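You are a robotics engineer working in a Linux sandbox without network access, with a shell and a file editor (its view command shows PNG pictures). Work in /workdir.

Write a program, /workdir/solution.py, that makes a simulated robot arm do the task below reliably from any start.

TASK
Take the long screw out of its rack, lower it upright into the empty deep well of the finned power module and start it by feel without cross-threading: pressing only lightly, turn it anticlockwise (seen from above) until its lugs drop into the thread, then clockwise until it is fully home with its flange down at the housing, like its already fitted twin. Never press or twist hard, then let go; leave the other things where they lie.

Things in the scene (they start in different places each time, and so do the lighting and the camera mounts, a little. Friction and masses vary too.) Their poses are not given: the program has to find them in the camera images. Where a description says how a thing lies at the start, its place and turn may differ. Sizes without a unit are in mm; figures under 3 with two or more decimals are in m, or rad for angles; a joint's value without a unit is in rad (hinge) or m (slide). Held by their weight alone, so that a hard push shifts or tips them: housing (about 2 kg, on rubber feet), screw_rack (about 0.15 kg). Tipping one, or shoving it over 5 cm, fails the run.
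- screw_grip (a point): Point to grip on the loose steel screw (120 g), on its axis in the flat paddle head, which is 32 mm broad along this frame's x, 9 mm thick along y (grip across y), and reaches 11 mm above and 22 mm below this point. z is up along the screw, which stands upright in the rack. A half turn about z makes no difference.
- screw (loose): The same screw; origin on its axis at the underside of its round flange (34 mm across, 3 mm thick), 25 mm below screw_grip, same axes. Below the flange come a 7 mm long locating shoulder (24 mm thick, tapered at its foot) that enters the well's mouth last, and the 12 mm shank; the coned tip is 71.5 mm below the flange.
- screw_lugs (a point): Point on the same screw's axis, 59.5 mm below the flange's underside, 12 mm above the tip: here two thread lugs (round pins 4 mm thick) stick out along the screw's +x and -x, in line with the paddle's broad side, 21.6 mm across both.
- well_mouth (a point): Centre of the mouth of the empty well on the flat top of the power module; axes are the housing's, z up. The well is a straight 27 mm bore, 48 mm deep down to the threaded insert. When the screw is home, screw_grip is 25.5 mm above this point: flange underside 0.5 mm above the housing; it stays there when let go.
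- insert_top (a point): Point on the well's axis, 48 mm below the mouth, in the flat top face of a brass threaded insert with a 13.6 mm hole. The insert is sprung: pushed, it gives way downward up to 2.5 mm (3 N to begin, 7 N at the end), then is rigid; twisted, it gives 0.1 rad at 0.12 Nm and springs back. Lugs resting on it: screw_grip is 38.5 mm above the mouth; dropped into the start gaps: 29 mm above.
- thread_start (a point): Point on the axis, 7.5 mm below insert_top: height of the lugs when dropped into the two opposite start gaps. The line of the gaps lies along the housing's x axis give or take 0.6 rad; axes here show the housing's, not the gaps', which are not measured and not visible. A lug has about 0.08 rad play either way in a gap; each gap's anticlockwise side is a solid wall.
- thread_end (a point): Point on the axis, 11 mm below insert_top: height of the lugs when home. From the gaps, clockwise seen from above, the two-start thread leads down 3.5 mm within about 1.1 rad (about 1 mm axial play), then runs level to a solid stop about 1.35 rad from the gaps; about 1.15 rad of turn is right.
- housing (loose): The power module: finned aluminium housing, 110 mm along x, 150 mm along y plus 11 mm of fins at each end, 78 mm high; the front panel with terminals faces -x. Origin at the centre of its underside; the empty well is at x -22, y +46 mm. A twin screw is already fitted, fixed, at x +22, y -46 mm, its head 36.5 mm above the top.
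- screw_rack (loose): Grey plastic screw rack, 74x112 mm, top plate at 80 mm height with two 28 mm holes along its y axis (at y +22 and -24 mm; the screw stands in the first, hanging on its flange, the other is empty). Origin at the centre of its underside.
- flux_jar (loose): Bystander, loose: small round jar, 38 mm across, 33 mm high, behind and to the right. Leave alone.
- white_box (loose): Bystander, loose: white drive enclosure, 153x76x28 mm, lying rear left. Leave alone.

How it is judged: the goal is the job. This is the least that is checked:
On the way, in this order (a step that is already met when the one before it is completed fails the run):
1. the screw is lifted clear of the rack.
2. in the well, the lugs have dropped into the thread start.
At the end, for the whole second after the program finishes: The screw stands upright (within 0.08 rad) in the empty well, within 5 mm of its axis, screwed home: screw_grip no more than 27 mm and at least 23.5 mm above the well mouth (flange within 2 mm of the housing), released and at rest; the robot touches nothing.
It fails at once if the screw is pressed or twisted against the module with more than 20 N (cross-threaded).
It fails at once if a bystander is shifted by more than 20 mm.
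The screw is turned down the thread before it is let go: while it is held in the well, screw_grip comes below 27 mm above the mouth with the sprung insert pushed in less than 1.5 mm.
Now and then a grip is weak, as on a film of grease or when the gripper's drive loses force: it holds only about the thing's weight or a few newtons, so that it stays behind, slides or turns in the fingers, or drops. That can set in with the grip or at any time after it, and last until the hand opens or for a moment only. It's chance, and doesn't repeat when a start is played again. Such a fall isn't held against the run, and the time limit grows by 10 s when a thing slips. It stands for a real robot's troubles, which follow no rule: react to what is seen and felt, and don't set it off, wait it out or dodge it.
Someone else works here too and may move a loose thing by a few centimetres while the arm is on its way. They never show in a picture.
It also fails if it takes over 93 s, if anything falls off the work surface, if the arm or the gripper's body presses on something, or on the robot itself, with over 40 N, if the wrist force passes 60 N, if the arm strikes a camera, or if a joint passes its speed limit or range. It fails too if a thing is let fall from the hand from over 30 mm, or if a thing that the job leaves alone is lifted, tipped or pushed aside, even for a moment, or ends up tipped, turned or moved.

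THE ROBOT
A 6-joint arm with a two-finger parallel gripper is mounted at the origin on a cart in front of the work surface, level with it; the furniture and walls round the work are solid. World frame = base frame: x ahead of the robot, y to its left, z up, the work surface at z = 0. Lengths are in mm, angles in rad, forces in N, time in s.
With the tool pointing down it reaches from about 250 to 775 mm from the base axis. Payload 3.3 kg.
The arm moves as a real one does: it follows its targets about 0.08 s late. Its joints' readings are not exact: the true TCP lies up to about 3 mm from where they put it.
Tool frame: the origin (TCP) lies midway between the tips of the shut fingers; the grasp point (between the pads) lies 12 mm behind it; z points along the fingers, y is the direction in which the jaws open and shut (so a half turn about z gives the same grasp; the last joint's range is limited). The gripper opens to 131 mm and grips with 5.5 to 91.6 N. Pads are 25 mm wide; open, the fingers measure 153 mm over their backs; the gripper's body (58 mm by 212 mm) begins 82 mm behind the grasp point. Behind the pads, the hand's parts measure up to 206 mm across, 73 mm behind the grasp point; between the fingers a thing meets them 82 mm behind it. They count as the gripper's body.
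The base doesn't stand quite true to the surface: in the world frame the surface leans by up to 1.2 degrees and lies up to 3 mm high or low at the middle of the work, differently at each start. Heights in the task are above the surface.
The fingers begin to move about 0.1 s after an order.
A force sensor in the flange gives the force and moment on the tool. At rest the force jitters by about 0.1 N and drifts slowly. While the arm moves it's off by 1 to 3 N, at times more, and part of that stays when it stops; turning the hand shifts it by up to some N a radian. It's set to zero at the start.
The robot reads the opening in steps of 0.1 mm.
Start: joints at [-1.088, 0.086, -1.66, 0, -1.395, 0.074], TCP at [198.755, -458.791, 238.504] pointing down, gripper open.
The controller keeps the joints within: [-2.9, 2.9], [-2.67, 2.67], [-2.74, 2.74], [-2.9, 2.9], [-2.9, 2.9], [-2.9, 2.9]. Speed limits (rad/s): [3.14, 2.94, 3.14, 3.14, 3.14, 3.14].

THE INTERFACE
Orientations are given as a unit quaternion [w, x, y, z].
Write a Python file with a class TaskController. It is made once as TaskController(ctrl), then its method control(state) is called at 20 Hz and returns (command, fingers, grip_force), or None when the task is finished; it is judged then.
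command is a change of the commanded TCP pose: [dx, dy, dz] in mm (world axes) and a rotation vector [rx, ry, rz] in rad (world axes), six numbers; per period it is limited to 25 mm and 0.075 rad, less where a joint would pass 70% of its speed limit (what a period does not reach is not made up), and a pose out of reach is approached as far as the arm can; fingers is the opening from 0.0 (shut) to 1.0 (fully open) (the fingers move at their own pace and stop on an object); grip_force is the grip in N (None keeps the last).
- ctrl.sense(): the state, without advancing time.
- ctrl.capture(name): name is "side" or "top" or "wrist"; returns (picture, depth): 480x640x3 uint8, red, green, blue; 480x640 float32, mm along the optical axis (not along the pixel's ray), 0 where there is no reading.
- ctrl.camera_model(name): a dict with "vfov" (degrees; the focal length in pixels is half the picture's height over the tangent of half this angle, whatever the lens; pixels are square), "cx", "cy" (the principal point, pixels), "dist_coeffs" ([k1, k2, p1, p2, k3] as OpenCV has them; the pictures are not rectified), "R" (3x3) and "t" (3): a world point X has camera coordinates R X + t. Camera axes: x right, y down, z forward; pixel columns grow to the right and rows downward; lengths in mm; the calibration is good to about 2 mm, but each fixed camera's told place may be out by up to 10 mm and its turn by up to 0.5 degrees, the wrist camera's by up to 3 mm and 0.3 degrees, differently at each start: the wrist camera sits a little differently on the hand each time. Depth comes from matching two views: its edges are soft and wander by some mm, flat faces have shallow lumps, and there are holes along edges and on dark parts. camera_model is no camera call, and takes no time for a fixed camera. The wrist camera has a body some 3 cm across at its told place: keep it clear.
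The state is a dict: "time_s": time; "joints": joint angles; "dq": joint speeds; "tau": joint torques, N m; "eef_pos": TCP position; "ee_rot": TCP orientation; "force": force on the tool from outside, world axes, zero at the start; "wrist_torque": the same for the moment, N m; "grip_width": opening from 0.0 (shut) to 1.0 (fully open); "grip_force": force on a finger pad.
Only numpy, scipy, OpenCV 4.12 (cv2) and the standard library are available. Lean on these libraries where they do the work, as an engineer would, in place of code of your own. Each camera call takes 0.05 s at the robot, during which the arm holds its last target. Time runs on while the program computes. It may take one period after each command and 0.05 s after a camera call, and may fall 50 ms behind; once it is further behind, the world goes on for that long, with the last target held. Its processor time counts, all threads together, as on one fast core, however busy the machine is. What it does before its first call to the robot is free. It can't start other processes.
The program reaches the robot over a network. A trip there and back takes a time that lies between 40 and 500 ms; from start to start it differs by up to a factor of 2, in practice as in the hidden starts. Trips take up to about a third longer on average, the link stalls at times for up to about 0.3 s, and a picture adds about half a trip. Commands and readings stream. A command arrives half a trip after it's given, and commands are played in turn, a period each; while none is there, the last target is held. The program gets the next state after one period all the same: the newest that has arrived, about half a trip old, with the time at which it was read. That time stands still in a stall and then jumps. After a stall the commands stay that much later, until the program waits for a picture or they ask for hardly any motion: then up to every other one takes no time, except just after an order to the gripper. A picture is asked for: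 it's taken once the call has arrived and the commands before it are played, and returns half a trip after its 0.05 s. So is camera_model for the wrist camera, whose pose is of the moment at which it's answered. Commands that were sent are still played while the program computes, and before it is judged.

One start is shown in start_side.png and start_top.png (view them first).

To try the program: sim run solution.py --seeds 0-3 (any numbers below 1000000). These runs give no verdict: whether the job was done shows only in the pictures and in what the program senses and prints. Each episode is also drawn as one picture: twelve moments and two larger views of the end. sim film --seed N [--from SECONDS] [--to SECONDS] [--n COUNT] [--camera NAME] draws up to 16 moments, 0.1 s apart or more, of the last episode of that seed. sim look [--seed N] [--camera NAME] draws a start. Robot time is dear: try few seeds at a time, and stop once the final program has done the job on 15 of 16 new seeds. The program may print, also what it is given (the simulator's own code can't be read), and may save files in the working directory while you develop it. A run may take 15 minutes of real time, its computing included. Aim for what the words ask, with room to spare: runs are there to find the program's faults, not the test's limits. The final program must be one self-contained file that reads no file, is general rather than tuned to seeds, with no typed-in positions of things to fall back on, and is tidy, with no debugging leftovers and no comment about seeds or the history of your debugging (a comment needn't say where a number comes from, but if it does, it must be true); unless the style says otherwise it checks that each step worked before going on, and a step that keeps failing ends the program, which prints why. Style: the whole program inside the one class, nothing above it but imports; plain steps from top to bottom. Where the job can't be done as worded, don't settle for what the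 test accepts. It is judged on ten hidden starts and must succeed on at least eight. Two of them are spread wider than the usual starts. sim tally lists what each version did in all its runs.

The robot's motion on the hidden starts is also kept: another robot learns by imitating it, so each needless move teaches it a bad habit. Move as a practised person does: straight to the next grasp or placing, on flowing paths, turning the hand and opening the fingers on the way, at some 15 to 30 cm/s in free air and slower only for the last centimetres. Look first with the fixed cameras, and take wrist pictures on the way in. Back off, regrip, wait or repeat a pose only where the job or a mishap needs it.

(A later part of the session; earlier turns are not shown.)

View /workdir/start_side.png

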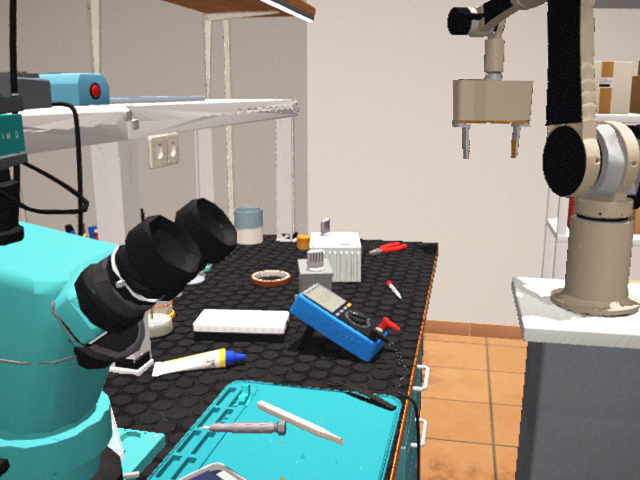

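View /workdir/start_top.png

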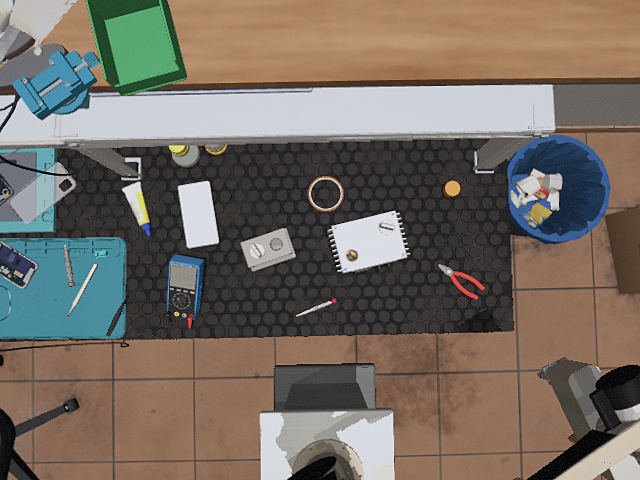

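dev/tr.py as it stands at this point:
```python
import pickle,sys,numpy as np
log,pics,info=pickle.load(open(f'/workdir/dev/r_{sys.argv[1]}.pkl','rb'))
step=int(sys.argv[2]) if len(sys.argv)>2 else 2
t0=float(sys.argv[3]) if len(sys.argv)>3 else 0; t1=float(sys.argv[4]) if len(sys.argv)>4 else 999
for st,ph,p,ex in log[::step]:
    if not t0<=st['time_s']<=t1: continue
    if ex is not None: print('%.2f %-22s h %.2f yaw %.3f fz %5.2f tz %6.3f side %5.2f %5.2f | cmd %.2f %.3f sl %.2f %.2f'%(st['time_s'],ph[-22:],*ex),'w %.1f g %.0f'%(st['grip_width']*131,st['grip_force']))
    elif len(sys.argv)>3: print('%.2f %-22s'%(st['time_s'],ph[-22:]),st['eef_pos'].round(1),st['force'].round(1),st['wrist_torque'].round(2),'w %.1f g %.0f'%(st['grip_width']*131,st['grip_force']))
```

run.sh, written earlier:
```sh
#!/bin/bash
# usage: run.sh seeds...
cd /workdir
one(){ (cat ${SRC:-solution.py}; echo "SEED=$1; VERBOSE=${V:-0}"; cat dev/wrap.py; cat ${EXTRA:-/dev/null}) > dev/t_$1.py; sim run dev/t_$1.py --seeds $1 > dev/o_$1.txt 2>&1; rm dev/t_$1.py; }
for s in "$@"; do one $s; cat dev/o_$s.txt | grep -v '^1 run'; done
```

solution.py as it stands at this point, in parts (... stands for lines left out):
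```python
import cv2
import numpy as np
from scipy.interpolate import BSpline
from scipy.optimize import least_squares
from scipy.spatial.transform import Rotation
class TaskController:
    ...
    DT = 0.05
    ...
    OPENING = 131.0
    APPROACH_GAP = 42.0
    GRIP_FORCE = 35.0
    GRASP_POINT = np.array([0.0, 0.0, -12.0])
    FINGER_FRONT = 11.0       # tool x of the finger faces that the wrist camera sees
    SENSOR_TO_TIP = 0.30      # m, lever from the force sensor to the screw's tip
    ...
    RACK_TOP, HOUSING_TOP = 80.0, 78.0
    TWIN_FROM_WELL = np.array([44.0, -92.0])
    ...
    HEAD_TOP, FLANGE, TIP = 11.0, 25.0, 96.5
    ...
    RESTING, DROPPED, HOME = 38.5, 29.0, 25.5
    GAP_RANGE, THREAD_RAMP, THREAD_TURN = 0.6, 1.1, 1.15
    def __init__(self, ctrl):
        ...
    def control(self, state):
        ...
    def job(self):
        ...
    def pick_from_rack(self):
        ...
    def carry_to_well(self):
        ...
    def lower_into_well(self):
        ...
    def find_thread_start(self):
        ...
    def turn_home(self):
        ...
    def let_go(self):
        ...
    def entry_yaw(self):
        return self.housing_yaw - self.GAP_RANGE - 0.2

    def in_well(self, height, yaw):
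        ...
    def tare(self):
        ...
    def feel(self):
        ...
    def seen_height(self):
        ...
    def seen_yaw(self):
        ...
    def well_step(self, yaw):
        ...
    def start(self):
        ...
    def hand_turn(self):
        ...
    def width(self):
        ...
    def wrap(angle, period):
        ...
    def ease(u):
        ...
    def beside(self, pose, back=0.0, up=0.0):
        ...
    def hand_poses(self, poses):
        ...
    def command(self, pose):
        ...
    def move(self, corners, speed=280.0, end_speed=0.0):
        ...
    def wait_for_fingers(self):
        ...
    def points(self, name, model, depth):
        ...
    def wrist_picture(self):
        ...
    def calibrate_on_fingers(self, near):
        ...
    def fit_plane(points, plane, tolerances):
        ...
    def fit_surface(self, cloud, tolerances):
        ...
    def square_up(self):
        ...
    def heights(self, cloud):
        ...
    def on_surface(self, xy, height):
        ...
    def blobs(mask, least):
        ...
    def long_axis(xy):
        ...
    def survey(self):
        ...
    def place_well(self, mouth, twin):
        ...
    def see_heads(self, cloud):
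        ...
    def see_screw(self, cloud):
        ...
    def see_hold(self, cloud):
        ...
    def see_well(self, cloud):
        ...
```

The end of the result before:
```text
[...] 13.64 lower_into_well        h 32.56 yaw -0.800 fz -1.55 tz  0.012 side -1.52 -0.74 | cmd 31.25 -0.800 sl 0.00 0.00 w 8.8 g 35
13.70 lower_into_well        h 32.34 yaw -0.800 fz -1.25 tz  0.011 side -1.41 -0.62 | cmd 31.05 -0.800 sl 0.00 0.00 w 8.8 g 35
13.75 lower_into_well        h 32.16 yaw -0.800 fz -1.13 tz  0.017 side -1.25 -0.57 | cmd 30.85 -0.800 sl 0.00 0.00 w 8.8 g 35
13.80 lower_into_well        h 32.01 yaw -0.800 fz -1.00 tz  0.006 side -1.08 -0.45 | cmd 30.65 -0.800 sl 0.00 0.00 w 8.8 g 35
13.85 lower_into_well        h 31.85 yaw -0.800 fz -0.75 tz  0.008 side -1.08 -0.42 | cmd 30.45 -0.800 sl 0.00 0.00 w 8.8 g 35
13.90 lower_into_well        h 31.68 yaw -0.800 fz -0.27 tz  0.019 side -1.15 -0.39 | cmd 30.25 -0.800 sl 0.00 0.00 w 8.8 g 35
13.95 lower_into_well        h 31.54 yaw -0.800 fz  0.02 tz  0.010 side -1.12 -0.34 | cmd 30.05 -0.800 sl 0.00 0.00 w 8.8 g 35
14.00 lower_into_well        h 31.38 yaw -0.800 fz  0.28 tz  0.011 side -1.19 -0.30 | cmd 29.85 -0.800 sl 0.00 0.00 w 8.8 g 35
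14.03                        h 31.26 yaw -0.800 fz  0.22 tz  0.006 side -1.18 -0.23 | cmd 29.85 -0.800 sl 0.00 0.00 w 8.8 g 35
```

```bash
cd /workdir; sed -i 's/self.GAP_RANGE - 0.2$/self.GAP_RANGE - 0.38/' solution.py
cat > dev/cal.py <<'E'
def _job(self):
    self.start(); self.survey(); self.gap=42
    for yaw,back,up in [(-1.3,22,121),(-1.3,22,121),(-1.3,0,100),(0,22,121),(1.5,22,121),(1.5,0,100)]:
        yield from self.move([self.beside(self.in_well(up,yaw),back=back)])
        for _ in range(5): yield self.command(self.pose)
        c=yield from self.wrist_picture()
        print(yaw,back,self.camera_error); self.see_well(c)
TaskController.job=_job
E
EXTRA=dev/cal.py dev/run.sh 3 10; dev/run.sh 0 5;  python3 dev/tr.py 0 2 11.5; python3 dev/tr.py 5 2 11.5
```

```text
seed 3: ran (13.48 s, 0.19 s of it while the program computed)
  peaks (forces smoothed over 0.04 s; joint_speed as a share of its limit): {'wrist_N': 1.36, 'joint_speed': 0.39}; upsets: ['housing was moved 25 mm at 2.5 s']
  printed:
    -1.3 22 [0.92809534 0.05452824 0.        ]
    planes [ 0.0132  0.0035 -1.0818] [ 1.8400e-02  1.0500e-02 -1.1413e+01] [1.83000e-02 9.70000e-03 6.68159e+01]
    well [544.2 154.   84.7] [531.87 185.36  14.8 ] 139 [array([578.17575   ,  96.82665787])] 0.1001936975046156
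    -1.3 22 [0.84259224 0.08059883 0.        ]
    planes [ 1.8400e-02  1.0500e-02 -1.1413e+01] [ 1.73000e-02  1.08000e-02 -1.13143e+01] [1.84000e-02 1.01000e-02 6.62024e+01]
    well [531.9 185.4  78.3] [531.29 185.33  14.7 ] 152 [array([577.36393252,  96.46516305])] 0.03578956374806408
    -1.3 0 [0.84567261 0.08147049 0.        ]
    planes [ 1.73000e-02  1.08000e-02 -1.13143e+01] [ 1.78000e-02  1.04000e-02 -1.13932e+01] [1.86000e-02 9.30000e-03 6.64168e+01]
    well [531.3 185.3  77.9] [531.69 184.72  14.49] 150 [array([577.6788687 ,  96.05435585])] 0.032218806152400026
    0 22 [0.90065002 0.04075909 0.        ]
    planes [ 1.78000e-02  1.04000e-02 -1.13932e+01] [ 0.0132  0.0119 -9.0255] [1.59000e-02 9.80000e-03 6.76934e+01]
    well [531.7 184.7  78. ] [530.16 185.5   14.42] 144 [array([576.14046941,  95.52807234])] 0.03238062690293586
    1.5 22 [0.8814106  0.01439571 0.        ]
    planes [ 0.0132  0.0119 -9.0255] [ 1.4100e-02  7.9000e-03 -8.9225e+00] [1.47000e-02 7.60000e-03 6.87708e+01]
    well [530.2 185.5  78. ] [530.9  184.49  14.76] 146 [] 0.026400559518871214
    1.5 0 [0.99973059 0.10151863 0.        ]
    planes [ 1.4100e-02  7.9000e-03 -8.9225e+00] [ 1.3600e-02  7.6000e-03 -8.9153e+00] [1.40000e-02 6.40000e-03 6.90791e+01]
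    well [530.2 185.5  78. ] [530.26 184.56  14.69] 156 [] 0.026400559518871214
seed 3 drawn, picture: /workdir/pics/film_35_3.png
seed 10: ran (12.42 s, 0.18 s of it while the program computed)
  peaks (forces smoothed over 0.04 s; joint_speed as a share of its limit): {'wrist_N': 3.61, 'joint_speed': 0.39}
  printed:
    -1.3 22 [-0.99163103 -2.09997082  0.        ]
    planes [-0.0152  0.0178  2.9414] [-0.013   0.0125  7.0176] [-1.18000e-02  1.04000e-02  8.41943e+01]
    well [ 490.4 -110.    71.5] [ 492.54 -114.42   14.72] 145 [array([ 515.62850506, -212.26793181])] -0.1671453398296645
    -1.3 22 [-0.92494774 -2.13305092  0.        ]
    planes [-0.013   0.0125  7.0176] [-0.0133  0.0129  7.1183] [-1.24000e-02  1.11000e-02  8.45799e+01]
    well [ 492.5 -114.4   77.2] [ 492.63 -114.41   14.65] 140 [array([ 515.27195611, -212.18396274])] -0.21439928786649332
    -1.3 0 [-0.9241538  -2.20866203  0.        ]
    planes [-0.0133  0.0129  7.1183] [-0.0129  0.0126  7.0947] [-1.25e-02  1.08e-02  8.47e+01]
    well [ 492.6 -114.4   77.2] [ 493.22 -114.35   14.61] 148 [array([ 515.84889654, -212.37203185])] -0.21852725194429867
    0 22 [-0.91372633 -2.13223839  0.        ]
    planes [-0.0129  0.0126  7.0947] [-0.0155  0.0146  8.4468] [-1.44000e-02  1.38000e-02  8.59024e+01]
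    well [ 493.2 -114.3   77.3] [ 492.33 -114.36   14.77] 142 [array([ 514.18076688, -212.99727451])] -0.2192472183048524
    1.5 22 [-0.93127918 -2.11713696  0.        ]
    planes [-0.0155  0.0146  8.4468] [-0.0172  0.0128  9.2833] [-1.71000e-02  1.28000e-02  8.73605e+01]
    well [ 492.3 -114.4   77.2] [ 492.73 -114.13   14.66] 143 [] -0.22813847711465596
    1.5 0 [-1.08523846 -2.16870117  0.        ]
    planes [-0.0172  0.0128  9.2833] [-0.0174  0.0124  9.2554] [-1.71000e-02  1.25000e-02  8.72814e+01]
    well [ 492.3 -114.4   77.2] [ -30185.81 -221780.1   223884.24] 54 [] -0.22813847711465596
    well [ 492.3 -114.4   77.2] [ 492.37 -114.21   14.55] 148 [] -0.22813847711465596
seed 10 drawn, picture: /workdir/pics/film_36_10.png
seed 0: ran (20.08 s)
  peaks (forces smoothed over 0.04 s; joint_speed as a share of its limit): {'wrist_N': 3.5, 'joint_speed': 0.2}
  printed:
    hold -23.051743 -0.49630928 -0.70796156
    planes [-0.0083  0.0173  5.8597] [6.0000e-04 1.7900e-02 2.7181e+00] [1.00000e-03 1.60000e-02 8.04201e+01]
    well [ 541.1 -154.    87. ] [ 536.94 -152.37   14.69] 138 [array([ 551.03708605, -252.32146459])] -0.24792165809715372
    head 35.662179095037246
seed 0 drawn, picture: /workdir/pics/film_37_0.png
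seed 5: ran (21.85 s, 0.05 s of it while the program computed)
  peaks (forces smoothed over 0.04 s; joint_speed as a share of its limit): {'wrist_N': 7.69, 'joint_speed': 0.35}
  printed:
    hold -23.01174 -1.4688559 -1.9401169
    planes [-0.0015  0.021  -0.9869] [-0.0052  0.0188 -1.4375] [-4.90000e-03  1.75000e-02  7.66724e+01]
    well [403.3 150.8  74. ] [402.7  145.95  14.49] 142 [array([432.48515103,  49.9736648 ])] -0.10914839496028672
    head 35.786042798285195
seed 5 drawn, picture: /workdir/pics/film_38_5.png
11.60 lower_into_well        h 40.66 yaw -0.980 fz  0.31 tz -0.015 side -0.01  0.02 | cmd 39.25 -0.980 sl 0.00 0.00 w 8.8 g 35
11.69 lower_into_well        h 40.27 yaw -0.980 fz  0.62 tz -0.001 side -0.01  0.08 | cmd 38.85 -0.980 sl 0.00 0.00 w 8.8 g 35
11.80 lower_into_well        h 39.83 yaw -0.980 fz  0.52 tz  0.000 side -0.05  0.03 | cmd 38.45 -0.980 sl 0.00 0.00 w 8.8 g 35
11.89 lower_into_well        h 39.44 yaw -0.980 fz  0.23 tz -0.010 side  0.03  0.03 | cmd 38.05 -0.980 sl 0.00 0.00 w 8.8 g 35
11.99 lower_into_well        h 39.21 yaw -0.980 fz  2.35 tz -0.004 side -0.14  0.17 | cmd 37.65 -0.980 sl 0.00 0.00 w 8.8 g 35
12.09 lower_into_well        h 38.94 yaw -0.980 fz  2.71 tz -0.007 side -0.28  0.19 | cmd 37.25 -0.980 sl 0.00 0.00 w 8.8 g 35
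12.19 lower_into_well        h 38.52 yaw -0.980 fz  3.01 tz -0.009 side -0.24  0.29 | cmd 37.32 -0.980 sl 0.00 0.00 w 8.8 g 35
12.30 lower_into_well        h 38.07 yaw -0.980 fz  3.58 tz -0.000 side -0.28  0.35 | cmd 37.32 -0.980 sl 0.00 0.00 w 8.8 g 35
12.38 lower_into_well        h 37.76 yaw -0.980 fz  4.26 tz  0.013 side -0.21  0.30 | cmd 37.32 -0.980 sl 0.00 0.00 w 8.8 g 35
12.48 lower_into_well        h 37.74 yaw -0.980 fz  4.51 tz  0.009 side -0.10  0.37 | cmd 37.32 -0.980 sl 0.00 0.00 w 8.8 g 35
12.58 find_thread_start      h 37.75 yaw -0.980 fz  4.35 tz -0.003 side -0.13  0.30 | cmd 37.32 -0.962 sl 0.00 0.00 w 8.8 g 35
12.69 find_thread_start      h 37.75 yaw -0.980 fz  4.32 tz  0.000 side -0.17  0.30 | cmd 37.32 -0.927 sl 0.00 0.00 w 8.8 g 35
12.78 find_thread_start      h 37.72 yaw -0.976 fz  4.49 tz -0.006 side -0.09  0.34 | cmd 37.32 -0.892 sl 0.00 0.00 w 8.8 g 35
12.88 find_thread_start      h 37.74 yaw -0.951 fz  4.36 tz -0.002 side -0.09  0.16 | cmd 37.32 -0.857 sl 0.00 0.00 w 8.8 g 35
12.99 find_thread_start      h 37.72 yaw -0.911 fz  4.24 tz  0.012 side -0.42  0.04 | cmd 37.32 -0.822 sl 0.00 0.00 w 8.8 g 35
13.09 find_thread_start      h 37.75 yaw -0.876 fz  3.82 tz  0.006 side -0.65  0.02 | cmd 37.32 -0.787 sl 0.00 0.00 w 8.8 g 35
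13.18 find_thread_start      h 37.74 yaw -0.844 fz  3.74 tz  0.001 side -1.00 -0.17 | cmd 37.32 -0.752 sl 0.00 0.00 w 8.8 g 35
13.30 find_thread_start      h 37.72 yaw -0.803 fz  2.06 tz  0.007 side -1.24 -0.35 | cmd 37.32 -0.717 sl 0.00 0.00 w 8.8 g 35
13.37 find_thread_start      h 37.63 yaw -0.780 fz  2.37 tz  0.028 side -1.31 -0.60 | cmd 37.32 -0.682 sl 0.00 0.00 w 8.8 g 35
13.49 find_thread_start      h 37.43 yaw -0.736 fz  0.75 tz  0.020 side -0.82 -0.68 | cmd 36.57 -0.676 sl 0.00 0.00 w 8.8 g 35
13.57 find_thread_start      h 37.41 yaw -0.707 fz  0.30 tz  0.007 side -0.74 -0.51 | cmd 35.07 -0.676 sl 0.00 0.00 w 8.8 g 35
13.69 find_thread_start      h 37.34 yaw -0.675 fz  0.92 tz  0.013 side -0.56 -0.21 | cmd 33.57 -0.676 sl 0.00 0.00 w 8.8 g 35
13.79 find_thread_start      h 36.14 yaw -0.675 fz  0.92 tz  0.008 side -0.84 -0.46 | cmd 32.07 -0.676 sl 0.00 0.00 w 8.8 g 35
13.89 find_thread_start      h 34.41 yaw -0.675 fz  0.47 tz  0.001 side -0.91 -0.38 | cmd 30.57 -0.676 sl 0.00 0.00 w 8.8 g 35
13.99 find_thread_start      h 32.91 yaw -0.675 fz  1.19 tz -0.004 side -0.77 -0.18 | cmd 30.17 -0.676 sl 0.00 0.00 w 8.8 g 35
14.09 find_thread_start      h 31.56 yaw -0.675 fz  0.83 tz -0.005 side -1.03 -0.22 | cmd 29.77 -0.676 sl 0.00 0.00 w 8.8 g 35
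14.18 find_thread_start      h 30.61 yaw -0.675 fz  0.57 tz -0.004 side -0.86 -0.17 | cmd 29.37 -0.676 sl 0.00 0.00 w 8.8 g 35
14.29 find_thread_start      h 30.25 yaw -0.675 fz  0.64 tz -0.014 side -1.24 -0.17 | cmd 28.97 -0.676 sl 0.00 0.00 w 8.8 g 35
14.40 find_thread_start      h 29.97 yaw -0.675 fz  0.93 tz -0.004 side -1.47 -0.25 | cmd 28.57 -0.676 sl 0.00 0.00 w 8.8 g 35
14.49 find_thread_start      h 29.75 yaw -0.676 fz  2.60 tz -0.010 side -1.86 -0.13 | cmd 28.17 -0.676 sl 0.00 0.00 w 8.8 g 35
14.58 find_thread_start      h 29.43 yaw -0.676 fz  2.57 tz -0.008 side -2.04 -0.02 | cmd 27.77 -0.676 sl 0.00 0.00 w 8.8 g 35
14.70 turn_home              h 28.94 yaw -0.676 fz  3.53 tz -0.004 side -2.19  0.05 | cmd 29.24 -0.676 sl 0.00 0.00 w 8.8 g 35
14.80 turn_home              h 28.55 yaw -0.676 fz  4.01 tz  0.004 side -2.36  0.10 | cmd 29.08 -0.728 sl 0.00 0.00 w 8.8 g 35
14.88 turn_home              h 28.30 yaw -0.676 fz  4.17 tz -0.014 side -2.29  0.14 | cmd 28.91 -0.780 sl 0.00 0.00 w 8.8 g 35
15.00 turn_home              h 28.31 yaw -0.708 fz  4.10 tz  0.001 side -2.14  0.19 | cmd 28.75 -0.833 sl 0.00 0.00 w 8.8 g 35
15.08 turn_home              h 28.31 yaw -0.749 fz  4.58 tz  0.008 side -1.86  0.23 | cmd 28.58 -0.885 sl 0.00 0.00 w 8.8 g 35
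15.19 turn_home              h 28.31 yaw -0.805 fz  4.76 tz -0.000 side -1.52  0.26 | cmd 28.41 -0.937 sl 0.00 0.00 w 8.8 g 35
15.29 turn_home              h 28.32 yaw -0.857 fz  3.90 tz -0.001 side -1.26  0.09 | cmd 28.25 -0.989 sl 0.00 0.00 w 8.8 g 35
15.39 turn_home              h 28.32 yaw -0.910 fz  4.24 tz -0.002 side -0.95 -0.07 | cmd 28.08 -1.042 sl 0.00 0.00 w 8.8 g 35
15.49 turn_home              h 28.31 yaw -0.962 fz  4.24 tz -0.007 side -0.76 -0.20 | cmd 27.91 -1.094 sl 0.00 0.00 w 8.8 g 35
15.59 turn_home              h 28.30 yaw -1.014 fz  3.70 tz -0.014 side -0.68 -0.25 | cmd 27.75 -1.146 sl 0.00 0.00 w 8.8 g 35
15.69 turn_home              h 28.33 yaw -1.066 fz  2.74 tz -0.010 side -0.37 -0.03 | cmd 27.58 -1.199 sl 0.00 0.00 w 8.8 g 35
15.78 turn_home              h 28.30 yaw -1.114 fz  2.84 tz -0.001 side -0.73 -0.04 | cmd 27.42 -1.251 sl 0.00 0.00 w 8.8 g 35
15.88 turn_home              h 28.31 yaw -1.162 fz  2.89 tz -0.004 side -0.72 -0.13 | cmd 27.25 -1.303 sl 0.00 0.00 w 8.8 g 35
16.00 turn_home              h 28.25 yaw -1.228 fz  3.17 tz -0.016 side -0.98 -0.09 | cmd 27.08 -1.355 sl 0.00 0.00 w 8.8 g 35
16.07 turn_home              h 28.12 yaw -1.263 fz  2.42 tz -0.003 side -0.79 -0.11 | cmd 26.92 -1.408 sl 0.00 0.00 w 8.8 g 35
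16.19 turn_home              h 27.93 yaw -1.328 fz  1.76 tz -0.000 side -0.48 -0.04 | cmd 26.75 -1.460 sl 0.00 0.00 w 8.8 g 35
16.30 turn_home              h 27.60 yaw -1.385 fz  1.66 tz -0.009 side -0.38 -0.05 | cmd 26.58 -1.512 sl 0.00 0.00 w 8.8 g 35
16.39 turn_home              h 27.39 yaw -1.432 fz  1.81 tz -0.014 side -0.03 -0.08 | cmd 26.42 -1.564 sl 0.00 0.00 w 8.8 g 35
16.49 turn_home              h 27.24 yaw -1.485 fz  1.51 tz -0.001 side -0.09 -0.04 | cmd 26.25 -1.617 sl 0.00 0.00 w 8.8 g 35
16.59 turn_home              h 27.03 yaw -1.535 fz  0.84 tz  0.005 side -0.09 -0.05 | cmd 26.08 -1.669 sl 0.00 0.00 w 8.8 g 35
16.69 turn_home              h 26.82 yaw -1.585 fz  0.66 tz  0.003 side  0.05 -0.08 | cmd 25.92 -1.721 sl 0.00 0.00 w 8.8 g 35
16.79 turn_home              h 26.61 yaw -1.637 fz -0.06 tz -0.002 side  0.27 -0.19 | cmd 25.75 -1.774 sl 0.00 0.00 w 8.8 g 35
16.89 turn_home              h 26.45 yaw -1.689 fz  1.19 tz -0.005 side  0.34 -0.24 | cmd 25.74 -1.826 sl 0.00 0.00 w 8.8 g 35
16.99 turn_home              h 26.40 yaw -1.742 fz  1.70 tz  0.007 side  0.38 -0.31 | cmd 25.74 -1.826 sl 0.00 0.00 w 8.8 g 35
17.10 turn_home              h 26.36 yaw -1.798 fz  2.29 tz  0.008 side  0.42 -0.29 | cmd 25.74 -1.826 sl 0.00 0.00 w 8.8 g 35
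17.19 turn_home              h 26.38 yaw -1.822 fz  1.75 tz -0.002 side  0.38 -0.33 | cmd 25.74 -1.826 sl 0.00 0.00 w 8.8 g 35
17.28 turn_home              h 26.36 yaw -1.825 fz  1.73 tz  0.010 side  0.35 -0.38 | cmd 25.74 -1.826 sl 0.00 0.00 w 8.8 g 35
17.39 et_go/wait_for_fingers h 26.37 yaw -1.826 fz  1.93 tz  0.018 side  0.41 -0.35 | cmd 25.74 -1.826 sl 0.00 0.00 w 8.8 g 35
17.48 et_go/wait_for_fingers h 26.25 yaw -1.826 fz  1.93 tz  0.005 side  0.63 -0.37 | cmd 25.74 -1.826 sl 0.00 0.00 w 8.8 g 35
17.58 et_go/wait_for_fingers h 26.21 yaw -1.826 fz  2.29 tz  0.003 side  0.62 -0.37 | cmd 25.74 -1.826 sl 0.00 0.00 w 8.8 g 35
17.69 let_go/move            h 26.10 yaw -1.826 fz  1.18 tz  0.001 side  0.27 -0.29 | cmd 25.74 -1.826 sl 0.00 0.00 w 25.0 g 0
17.77 let_go/move            h 26.07 yaw -1.826 fz  1.36 tz -0.005 side  0.31 -0.28 | cmd 25.74 -1.826 sl 0.00 0.00 w 38.0 g 0
17.88 let_go/move            h 26.06 yaw -1.826 fz  1.36 tz -0.006 side  0.30 -0.29 | cmd 25.74 -1.826 sl 0.00 0.00 w 41.6 g 0
17.97 let_go/move            h 26.07 yaw -1.826 fz  1.73 tz  0.011 side  0.59 -0.32 | cmd 25.74 -1.826 sl 0.00 0.00 w 41.9 g 0
18.10 let_go/move            h 30.74 yaw -1.826 fz -0.61 tz  0.000 side  0.16 -0.26 | cmd 25.74 -1.826 sl 0.00 0.00 w 42.0 g 0
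18.20 let_go/move            h 45.98 yaw -1.827 fz -0.37 tz  0.016 side  0.26 -0.35 | cmd 25.74 -1.826 sl 0.00 0.00 w 42.0 g 0
18.28 let_go/move            h 60.92 yaw -1.827 fz  2.08 tz  0.011 side  0.44 -0.28 | cmd 25.74 -1.826 sl 0.00 0.00 w 42.0 g 0
18.38 let_go/wrist_picture   h 72.62 yaw -1.826 fz  3.50 tz  0.016 side  0.36 -0.23 | cmd 25.74 -1.826 sl 0.00 0.00 w 42.0 g 0
18.50                        h 80.93 yaw -1.826 fz  1.39 tz  0.010 side  0.33 -0.25 | cmd 25.74 -1.826 sl 0.00 0.00 w 42.0 g 0
11.55 find_thread_start      h 37.11 yaw -0.943 fz  4.76 tz -0.000 side -1.15  2.77 | cmd 36.95 -0.857 sl 0.00 0.00 w 8.8 g 35
11.65 find_thread_start      h 37.11 yaw -0.908 fz  5.02 tz -0.008 side -1.26  2.78 | cmd 36.95 -0.822 sl 0.00 0.00 w 8.8 g 35
11.75 find_thread_start      h 37.12 yaw -0.873 fz  4.00 tz  0.004 side -1.34  2.69 | cmd 36.95 -0.787 sl 0.00 0.00 w 8.8 g 35
11.84 find_thread_start      h 37.11 yaw -0.841 fz  4.89 tz  0.012 side -1.33  2.74 | cmd 36.95 -0.752 sl 0.00 0.00 w 8.8 g 35
11.96 find_thread_start      h 37.11 yaw -0.800 fz  4.54 tz -0.003 side -1.32  2.81 | cmd 36.95 -0.717 sl 0.00 0.00 w 8.8 g 35
12.04 find_thread_start      h 37.12 yaw -0.771 fz  4.30 tz -0.015 side -1.34  2.72 | cmd 36.95 -0.682 sl 0.00 0.00 w 8.8 g 35
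12.15 find_thread_start      h 37.11 yaw -0.733 fz  5.32 tz  0.005 side -1.34  2.67 | cmd 36.95 -0.647 sl 0.00 0.00 w 8.8 g 35
12.26 find_thread_start      h 37.12 yaw -0.695 fz  4.93 tz  0.009 side -1.32  2.70 | cmd 36.95 -0.613 sl 0.00 0.00 w 8.8 g 35
12.35 find_thread_start      h 37.12 yaw -0.663 fz  4.54 tz  0.016 side -1.38  2.64 | cmd 36.95 -0.578 sl 0.00 0.00 w 8.8 g 35
12.46 find_thread_start      h 37.10 yaw -0.625 fz  4.36 tz  0.004 side -1.20  2.58 | cmd 36.95 -0.543 sl 0.00 0.00 w 8.8 g 35
12.55 find_thread_start      h 37.11 yaw -0.593 fz  3.98 tz  0.026 side -1.40  2.53 | cmd 36.95 -0.508 sl 0.00 0.00 w 8.8 g 35
12.64 find_thread_start      h 37.11 yaw -0.561 fz  4.34 tz  0.009 side -1.29  2.55 | cmd 36.95 -0.473 sl 0.00 0.00 w 8.8 g 35
12.76 find_thread_start      h 37.10 yaw -0.521 fz  4.60 tz  0.038 side -1.52  2.53 | cmd 36.95 -0.438 sl 0.00 0.00 w 8.8 g 35
12.85 find_thread_start      h 37.11 yaw -0.488 fz  4.65 tz  0.015 side -1.19  2.10 | cmd 36.95 -0.403 sl 0.00 0.00 w 8.8 g 35
12.95 find_thread_start      h 37.11 yaw -0.453 fz  4.15 tz  0.032 side -1.10  1.74 | cmd 36.95 -0.368 sl 0.00 0.00 w 8.8 g 35
13.03 find_thread_start      h 37.05 yaw -0.424 fz  4.50 tz  0.027 side -1.04  1.61 | cmd 36.95 -0.333 sl 0.00 0.00 w 8.8 g 35
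13.15 find_thread_start      h 36.88 yaw -0.383 fz  4.24 tz  0.043 side -0.89  1.58 | cmd 36.95 -0.298 sl 0.00 0.00 w 8.8 g 35
13.24 find_thread_start      h 36.85 yaw -0.351 fz  4.52 tz  0.034 side -0.88  1.51 | cmd 36.95 -0.263 sl 0.00 0.00 w 8.8 g 35
13.34 find_thread_start      h 36.83 yaw -0.316 fz  4.92 tz  0.035 side -0.82  1.39 | cmd 36.95 -0.228 sl 0.00 0.00 w 8.8 g 35
13.45 find_thread_start      h 36.81 yaw -0.278 fz  5.00 tz  0.059 side -0.81  1.26 | cmd 36.95 -0.193 sl 0.00 0.00 w 8.8 g 35
13.56 find_thread_start      h 36.76 yaw -0.240 fz  5.83 tz  0.037 side -0.73  1.19 | cmd 36.95 -0.158 sl 0.00 0.00 w 8.8 g 35
13.65 find_thread_start      h 36.75 yaw -0.208 fz  5.05 tz  0.044 side -0.66  1.13 | cmd 36.95 -0.123 sl 0.00 0.00 w 8.8 g 35
13.74 find_thread_start      h 36.73 yaw -0.176 fz  5.08 tz  0.051 side -0.62  0.96 | cmd 36.95 -0.088 sl 0.00 0.00 w 8.8 g 35
13.85 find_thread_start      h 36.71 yaw -0.138 fz  5.33 tz  0.040 side -0.52  0.88 | cmd 36.95 -0.053 sl 0.00 0.00 w 8.8 g 35
13.95 find_thread_start      h 36.68 yaw -0.103 fz  5.31 tz  0.064 side -0.60  0.78 | cmd 36.95 -0.018 sl 0.00 0.00 w 8.8 g 35
14.05 find_thread_start      h 36.66 yaw -0.068 fz  4.69 tz  0.066 side -0.53  0.63 | cmd 36.95 0.017 sl 0.00 0.00 w 8.8 g 35
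14.15 find_thread_start      h 36.64 yaw -0.033 fz  5.54 tz  0.052 side -0.49  0.54 | cmd 36.95 0.052 sl 0.00 0.00 w 8.8 g 35
14.25 find_thread_start      h 36.62 yaw 0.002 fz  4.90 tz  0.053 side -0.46  0.42 | cmd 36.95 0.087 sl 0.00 0.00 w 8.8 g 35
14.34 find_thread_start      h 36.60 yaw 0.034 fz  4.75 tz  0.087 side -0.48  0.20 | cmd 36.95 0.122 sl 0.00 0.00 w 8.8 g 35
14.45 find_thread_start      h 36.57 yaw 0.072 fz  5.21 tz  0.094 side -0.41  0.05 | cmd 36.95 0.157 sl 0.00 0.00 w 8.8 g 35
14.55 find_thread_start      h 36.56 yaw 0.107 fz  5.82 tz  0.078 side -0.39 -0.11 | cmd 36.95 0.192 sl 0.00 0.00 w 8.8 g 35
14.63 find_thread_start      h 36.55 yaw 0.136 fz  5.44 tz  0.085 side -0.37 -0.22 | cmd 36.95 0.227 sl 0.00 0.00 w 8.8 g 35
14.74 find_thread_start      h 36.54 yaw 0.174 fz  5.24 tz  0.091 side -0.37 -0.27 | cmd 36.95 0.262 sl 0.00 0.00 w 8.8 g 35
14.85 find_thread_start      h 36.52 yaw 0.212 fz  5.40 tz  0.093 side -0.32 -0.13 | cmd 36.95 0.297 sl 0.00 0.00 w 8.8 g 35
14.96 find_thread_start      h 36.50 yaw 0.250 fz  5.07 tz  0.117 side -0.33  0.17 | cmd 36.95 0.332 sl 0.00 0.00 w 8.8 g 35
15.06 find_thread_start      h 36.48 yaw 0.285 fz  3.67 tz  0.141 side -0.33  0.27 | cmd 36.95 0.367 sl 0.00 0.00 w 8.8 g 35
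15.15 find_thread_start      h 36.42 yaw 0.317 fz  3.02 tz  0.154 side -0.42  0.95 | cmd 36.95 0.402 sl 0.00 0.00 w 8.8 g 35
15.25 find_thread_start      h 36.31 yaw 0.352 fz  0.03 tz  0.139 side -0.40  0.78 | cmd 35.45 0.395 sl 0.00 0.00 w 8.8 g 35
15.26 find_thread_start      h 36.28 yaw 0.355 fz -0.40 tz  0.134 side -0.33  0.72 | cmd 33.95 0.395 sl 0.00 0.00 w 8.8 g 35
15.45 find_thread_start      h 35.93 yaw 0.394 fz  0.01 tz  0.130 side -0.59  0.35 | cmd 32.45 0.395 sl 0.00 0.00 w 8.8 g 35
15.55 find_thread_start      h 35.34 yaw 0.395 fz -0.03 tz  0.127 side -0.71 -0.21 | cmd 30.95 0.395 sl 0.00 0.00 w 8.8 g 35
15.64 find_thread_start      h 34.48 yaw 0.395 fz  0.66 tz  0.121 side -2.11 -1.02 | cmd 30.00 0.395 sl 0.00 0.00 w 8.8 g 35
15.75 find_thread_start      h 33.04 yaw 0.395 fz  0.07 tz  0.126 side -3.10 -1.50 | cmd 29.60 0.395 sl 0.00 0.00 w 8.8 g 35
15.86 find_thread_start      h 31.16 yaw 0.395 fz  0.12 tz  0.104 side -2.95 -1.59 | cmd 29.20 0.395 sl 0.00 0.00 w 8.8 g 35
15.95 find_thread_start      h 30.21 yaw 0.395 fz  0.04 tz  0.103 side -2.95 -1.67 | cmd 28.80 0.395 sl 0.00 0.00 w 8.8 g 35
16.05 find_thread_start      h 29.95 yaw 0.395 fz  0.37 tz  0.109 side -3.41 -1.99 | cmd 28.40 0.395 sl 0.00 0.00 w 8.8 g 35
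16.14 find_thread_start      h 29.72 yaw 0.395 fz  1.96 tz  0.110 side -3.86 -2.16 | cmd 28.00 0.395 sl 0.00 0.00 w 8.8 g 35
16.26 find_thread_start      h 29.31 yaw 0.395 fz  2.14 tz  0.098 side -4.10 -2.40 | cmd 27.60 0.395 sl 0.00 0.00 w 8.8 g 35
16.35 find_thread_start      h 28.91 yaw 0.395 fz  2.96 tz  0.102 side -4.32 -2.46 | cmd 27.20 0.395 sl 0.00 0.00 w 8.8 g 35
16.43 find_thread_start      h 28.59 yaw 0.395 fz  2.98 tz  0.107 side -4.48 -2.58 | cmd 26.80 0.395 sl 0.00 0.00 w 8.8 g 35
16.54 turn_home              h 28.15 yaw 0.395 fz  3.91 tz  0.110 side -4.69 -2.64 | cmd 28.52 0.368 sl 0.00 0.00 w 8.8 g 35
16.65 turn_home              h 27.72 yaw 0.395 fz  4.65 tz  0.085 side -4.88 -2.63 | cmd 28.35 0.316 sl 0.00 0.00 w 8.8 g 35
16.74 turn_home              h 27.53 yaw 0.395 fz  5.04 tz  0.099 side -4.84 -2.63 | cmd 28.19 0.264 sl 0.00 0.00 w 8.8 g 35
16.86 turn_home              h 27.52 yaw 0.361 fz  4.98 tz  0.116 side -5.16 -2.11 | cmd 28.02 0.212 sl 0.00 0.00 w 8.8 g 35
16.95 turn_home              h 27.52 yaw 0.315 fz  4.76 tz  0.092 side -5.11 -1.98 | cmd 27.85 0.159 sl 0.00 0.00 w 8.8 g 35
17.04 turn_home              h 27.53 yaw 0.268 fz  4.93 tz  0.106 side -5.05 -1.98 | cmd 27.69 0.107 sl 0.00 0.00 w 8.8 g 35
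17.15 turn_home              h 27.51 yaw 0.211 fz  4.72 tz  0.091 side -4.86 -2.28 | cmd 27.52 0.055 sl 0.00 0.00 w 8.8 g 35
17.25 turn_home              h 27.52 yaw 0.159 fz  4.79 tz  0.073 side -4.79 -2.48 | cmd 27.35 0.003 sl 0.00 0.00 w 8.8 g 35
17.36 turn_home              h 27.51 yaw 0.103 fz  4.53 tz  0.070 side -4.81 -2.48 | cmd 27.19 -0.050 sl 0.00 0.00 w 8.8 g 35
17.45 turn_home              h 27.50 yaw 0.055 fz  3.45 tz  0.072 side -4.93 -2.24 | cmd 27.02 -0.102 sl 0.00 0.00 w 8.8 g 35
17.55 turn_home              h 27.52 yaw 0.003 fz  4.11 tz  0.079 side -4.85 -2.50 | cmd 26.85 -0.154 sl 0.00 0.00 w 8.8 g 35
17.65 turn_home              h 27.42 yaw -0.050 fz  2.58 tz  0.062 side -3.89 -2.36 | cmd 26.69 -0.207 sl 0.00 0.00 w 8.8 g 35
17.75 turn_home              h 27.31 yaw -0.102 fz  1.32 tz  0.055 side -3.94 -2.43 | cmd 26.52 -0.259 sl 0.00 0.00 w 8.8 g 35
17.83 turn_home              h 27.21 yaw -0.145 fz  1.85 tz  0.051 side -3.91 -2.32 | cmd 26.36 -0.311 sl 0.00 0.00 w 8.8 g 35
17.95 turn_home              h 27.07 yaw -0.206 fz  2.37 tz  0.044 side -3.93 -1.99 | cmd 26.19 -0.363 sl 0.00 0.00 w 8.8 g 35
18.03 turn_home              h 26.97 yaw -0.250 fz  3.40 tz  0.044 side -3.91 -2.01 | cmd 26.02 -0.416 sl 0.00 0.00 w 8.8 g 35
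18.14 turn_home              h 26.85 yaw -0.306 fz  2.86 tz  0.048 side -3.94 -1.74 | cmd 25.86 -0.468 sl 0.00 0.00 w 8.8 g 35
18.25 turn_home              h 26.72 yaw -0.363 fz  1.53 tz  0.034 side -3.76 -1.79 | cmd 25.69 -0.520 sl 0.00 0.00 w 8.8 g 35
18.36 turn_home              h 26.55 yaw -0.419 fz  1.97 tz  0.021 side -3.67 -1.73 | cmd 25.52 -0.572 sl 0.00 0.00 w 8.8 g 35
18.45 turn_home              h 26.31 yaw -0.467 fz  2.12 tz  0.017 side -3.33 -1.78 | cmd 25.36 -0.625 sl 0.00 0.00 w 8.8 g 35
18.55 turn_home              h 26.12 yaw -0.519 fz  1.34 tz  0.013 side -3.29 -1.59 | cmd 25.19 -0.677 sl 0.00 0.00 w 8.8 g 35
18.65 turn_home              h 25.99 yaw -0.572 fz  2.99 tz  0.029 side -3.48 -1.19 | cmd 25.10 -0.729 sl 0.00 0.00 w 8.8 g 35
18.75 turn_home              h 25.98 yaw -0.624 fz  4.13 tz  0.022 side -3.81 -0.90 | cmd 25.10 -0.755 sl 0.00 0.00 w 8.8 g 35
18.85 turn_home              h 25.96 yaw -0.676 fz  6.11 tz  0.017 side -4.04 -0.79 | cmd 25.10 -0.755 sl 0.00 0.00 w 8.8 g 35
18.96 turn_home              h 25.95 yaw -0.732 fz  6.84 tz  0.030 side -4.09 -0.89 | cmd 25.10 -0.755 sl 0.00 0.00 w 8.8 g 35
19.04 turn_home              h 25.94 yaw -0.748 fz  7.00 tz  0.066 side -4.18 -1.01 | cmd 25.10 -0.755 sl 0.00 0.00 w 8.8 g 35
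19.14 et_go/wait_for_fingers h 25.94 yaw -0.751 fz  7.16 tz  0.043 side -4.19 -0.95 | cmd 25.10 -0.755 sl 0.00 0.00 w 8.8 g 35
19.24 et_go/wait_for_fingers h 25.95 yaw -0.751 fz  7.05 tz  0.054 side -4.19 -0.96 | cmd 25.10 -0.755 sl 0.00 0.00 w 8.8 g 35
19.36 et_go/wait_for_fingers h 25.94 yaw -0.751 fz  7.23 tz  0.065 side -4.19 -0.99 | cmd 25.10 -0.755 sl 0.00 0.00 w 8.8 g 35
19.45 et_go/wait_for_fingers h 25.93 yaw -0.752 fz  1.11 tz  0.020 side  0.04 -0.04 | cmd 25.10 -0.755 sl 0.00 0.00 w 18.2 g 0
19.56 let_go/move            h 25.91 yaw -0.752 fz  1.03 tz  0.008 side -0.09 -0.16 | cmd 25.10 -0.755 sl 0.00 0.00 w 38.0 g 0
19.65 let_go/move            h 25.70 yaw -0.753 fz  0.78 tz -0.003 side -0.09 -0.13 | cmd 25.10 -0.755 sl 0.00 0.00 w 41.4 g 0
19.75 let_go/move            h 25.67 yaw -0.753 fz  1.17 tz  0.004 side  0.18  0.02 | cmd 25.10 -0.755 sl 0.00 0.00 w 41.9 g 0
19.86 let_go/move            h 28.10 yaw -0.754 fz -0.89 tz  0.020 side -0.23 -0.20 | cmd 25.10 -0.755 sl 0.00 0.00 w 42.0 g 0
19.95 let_go/move            h 39.03 yaw -0.755 fz -1.29 tz  0.018 side -0.09 -0.14 | cmd 25.10 -0.755 sl 0.00 0.00 w 42.0 g 0
20.06 let_go/move            h 56.86 yaw -0.759 fz  0.44 tz  0.024 side -0.03 -0.17 | cmd 25.10 -0.755 sl 0.00 0.00 w 42.0 g 0
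20.16 let_go/move            h 69.27 yaw -0.759 fz  1.03 tz  0.007 side -0.09 -0.12 | cmd 25.10 -0.755 sl 0.00 0.00 w 42.0 g 0
20.25 let_go/wrist_picture   h 76.25 yaw -0.758 fz  1.13 tz  0.013 side -0.14 -0.13 | cmd 25.10 -0.755 sl 0.00 0.00 w 42.0 g 0
```

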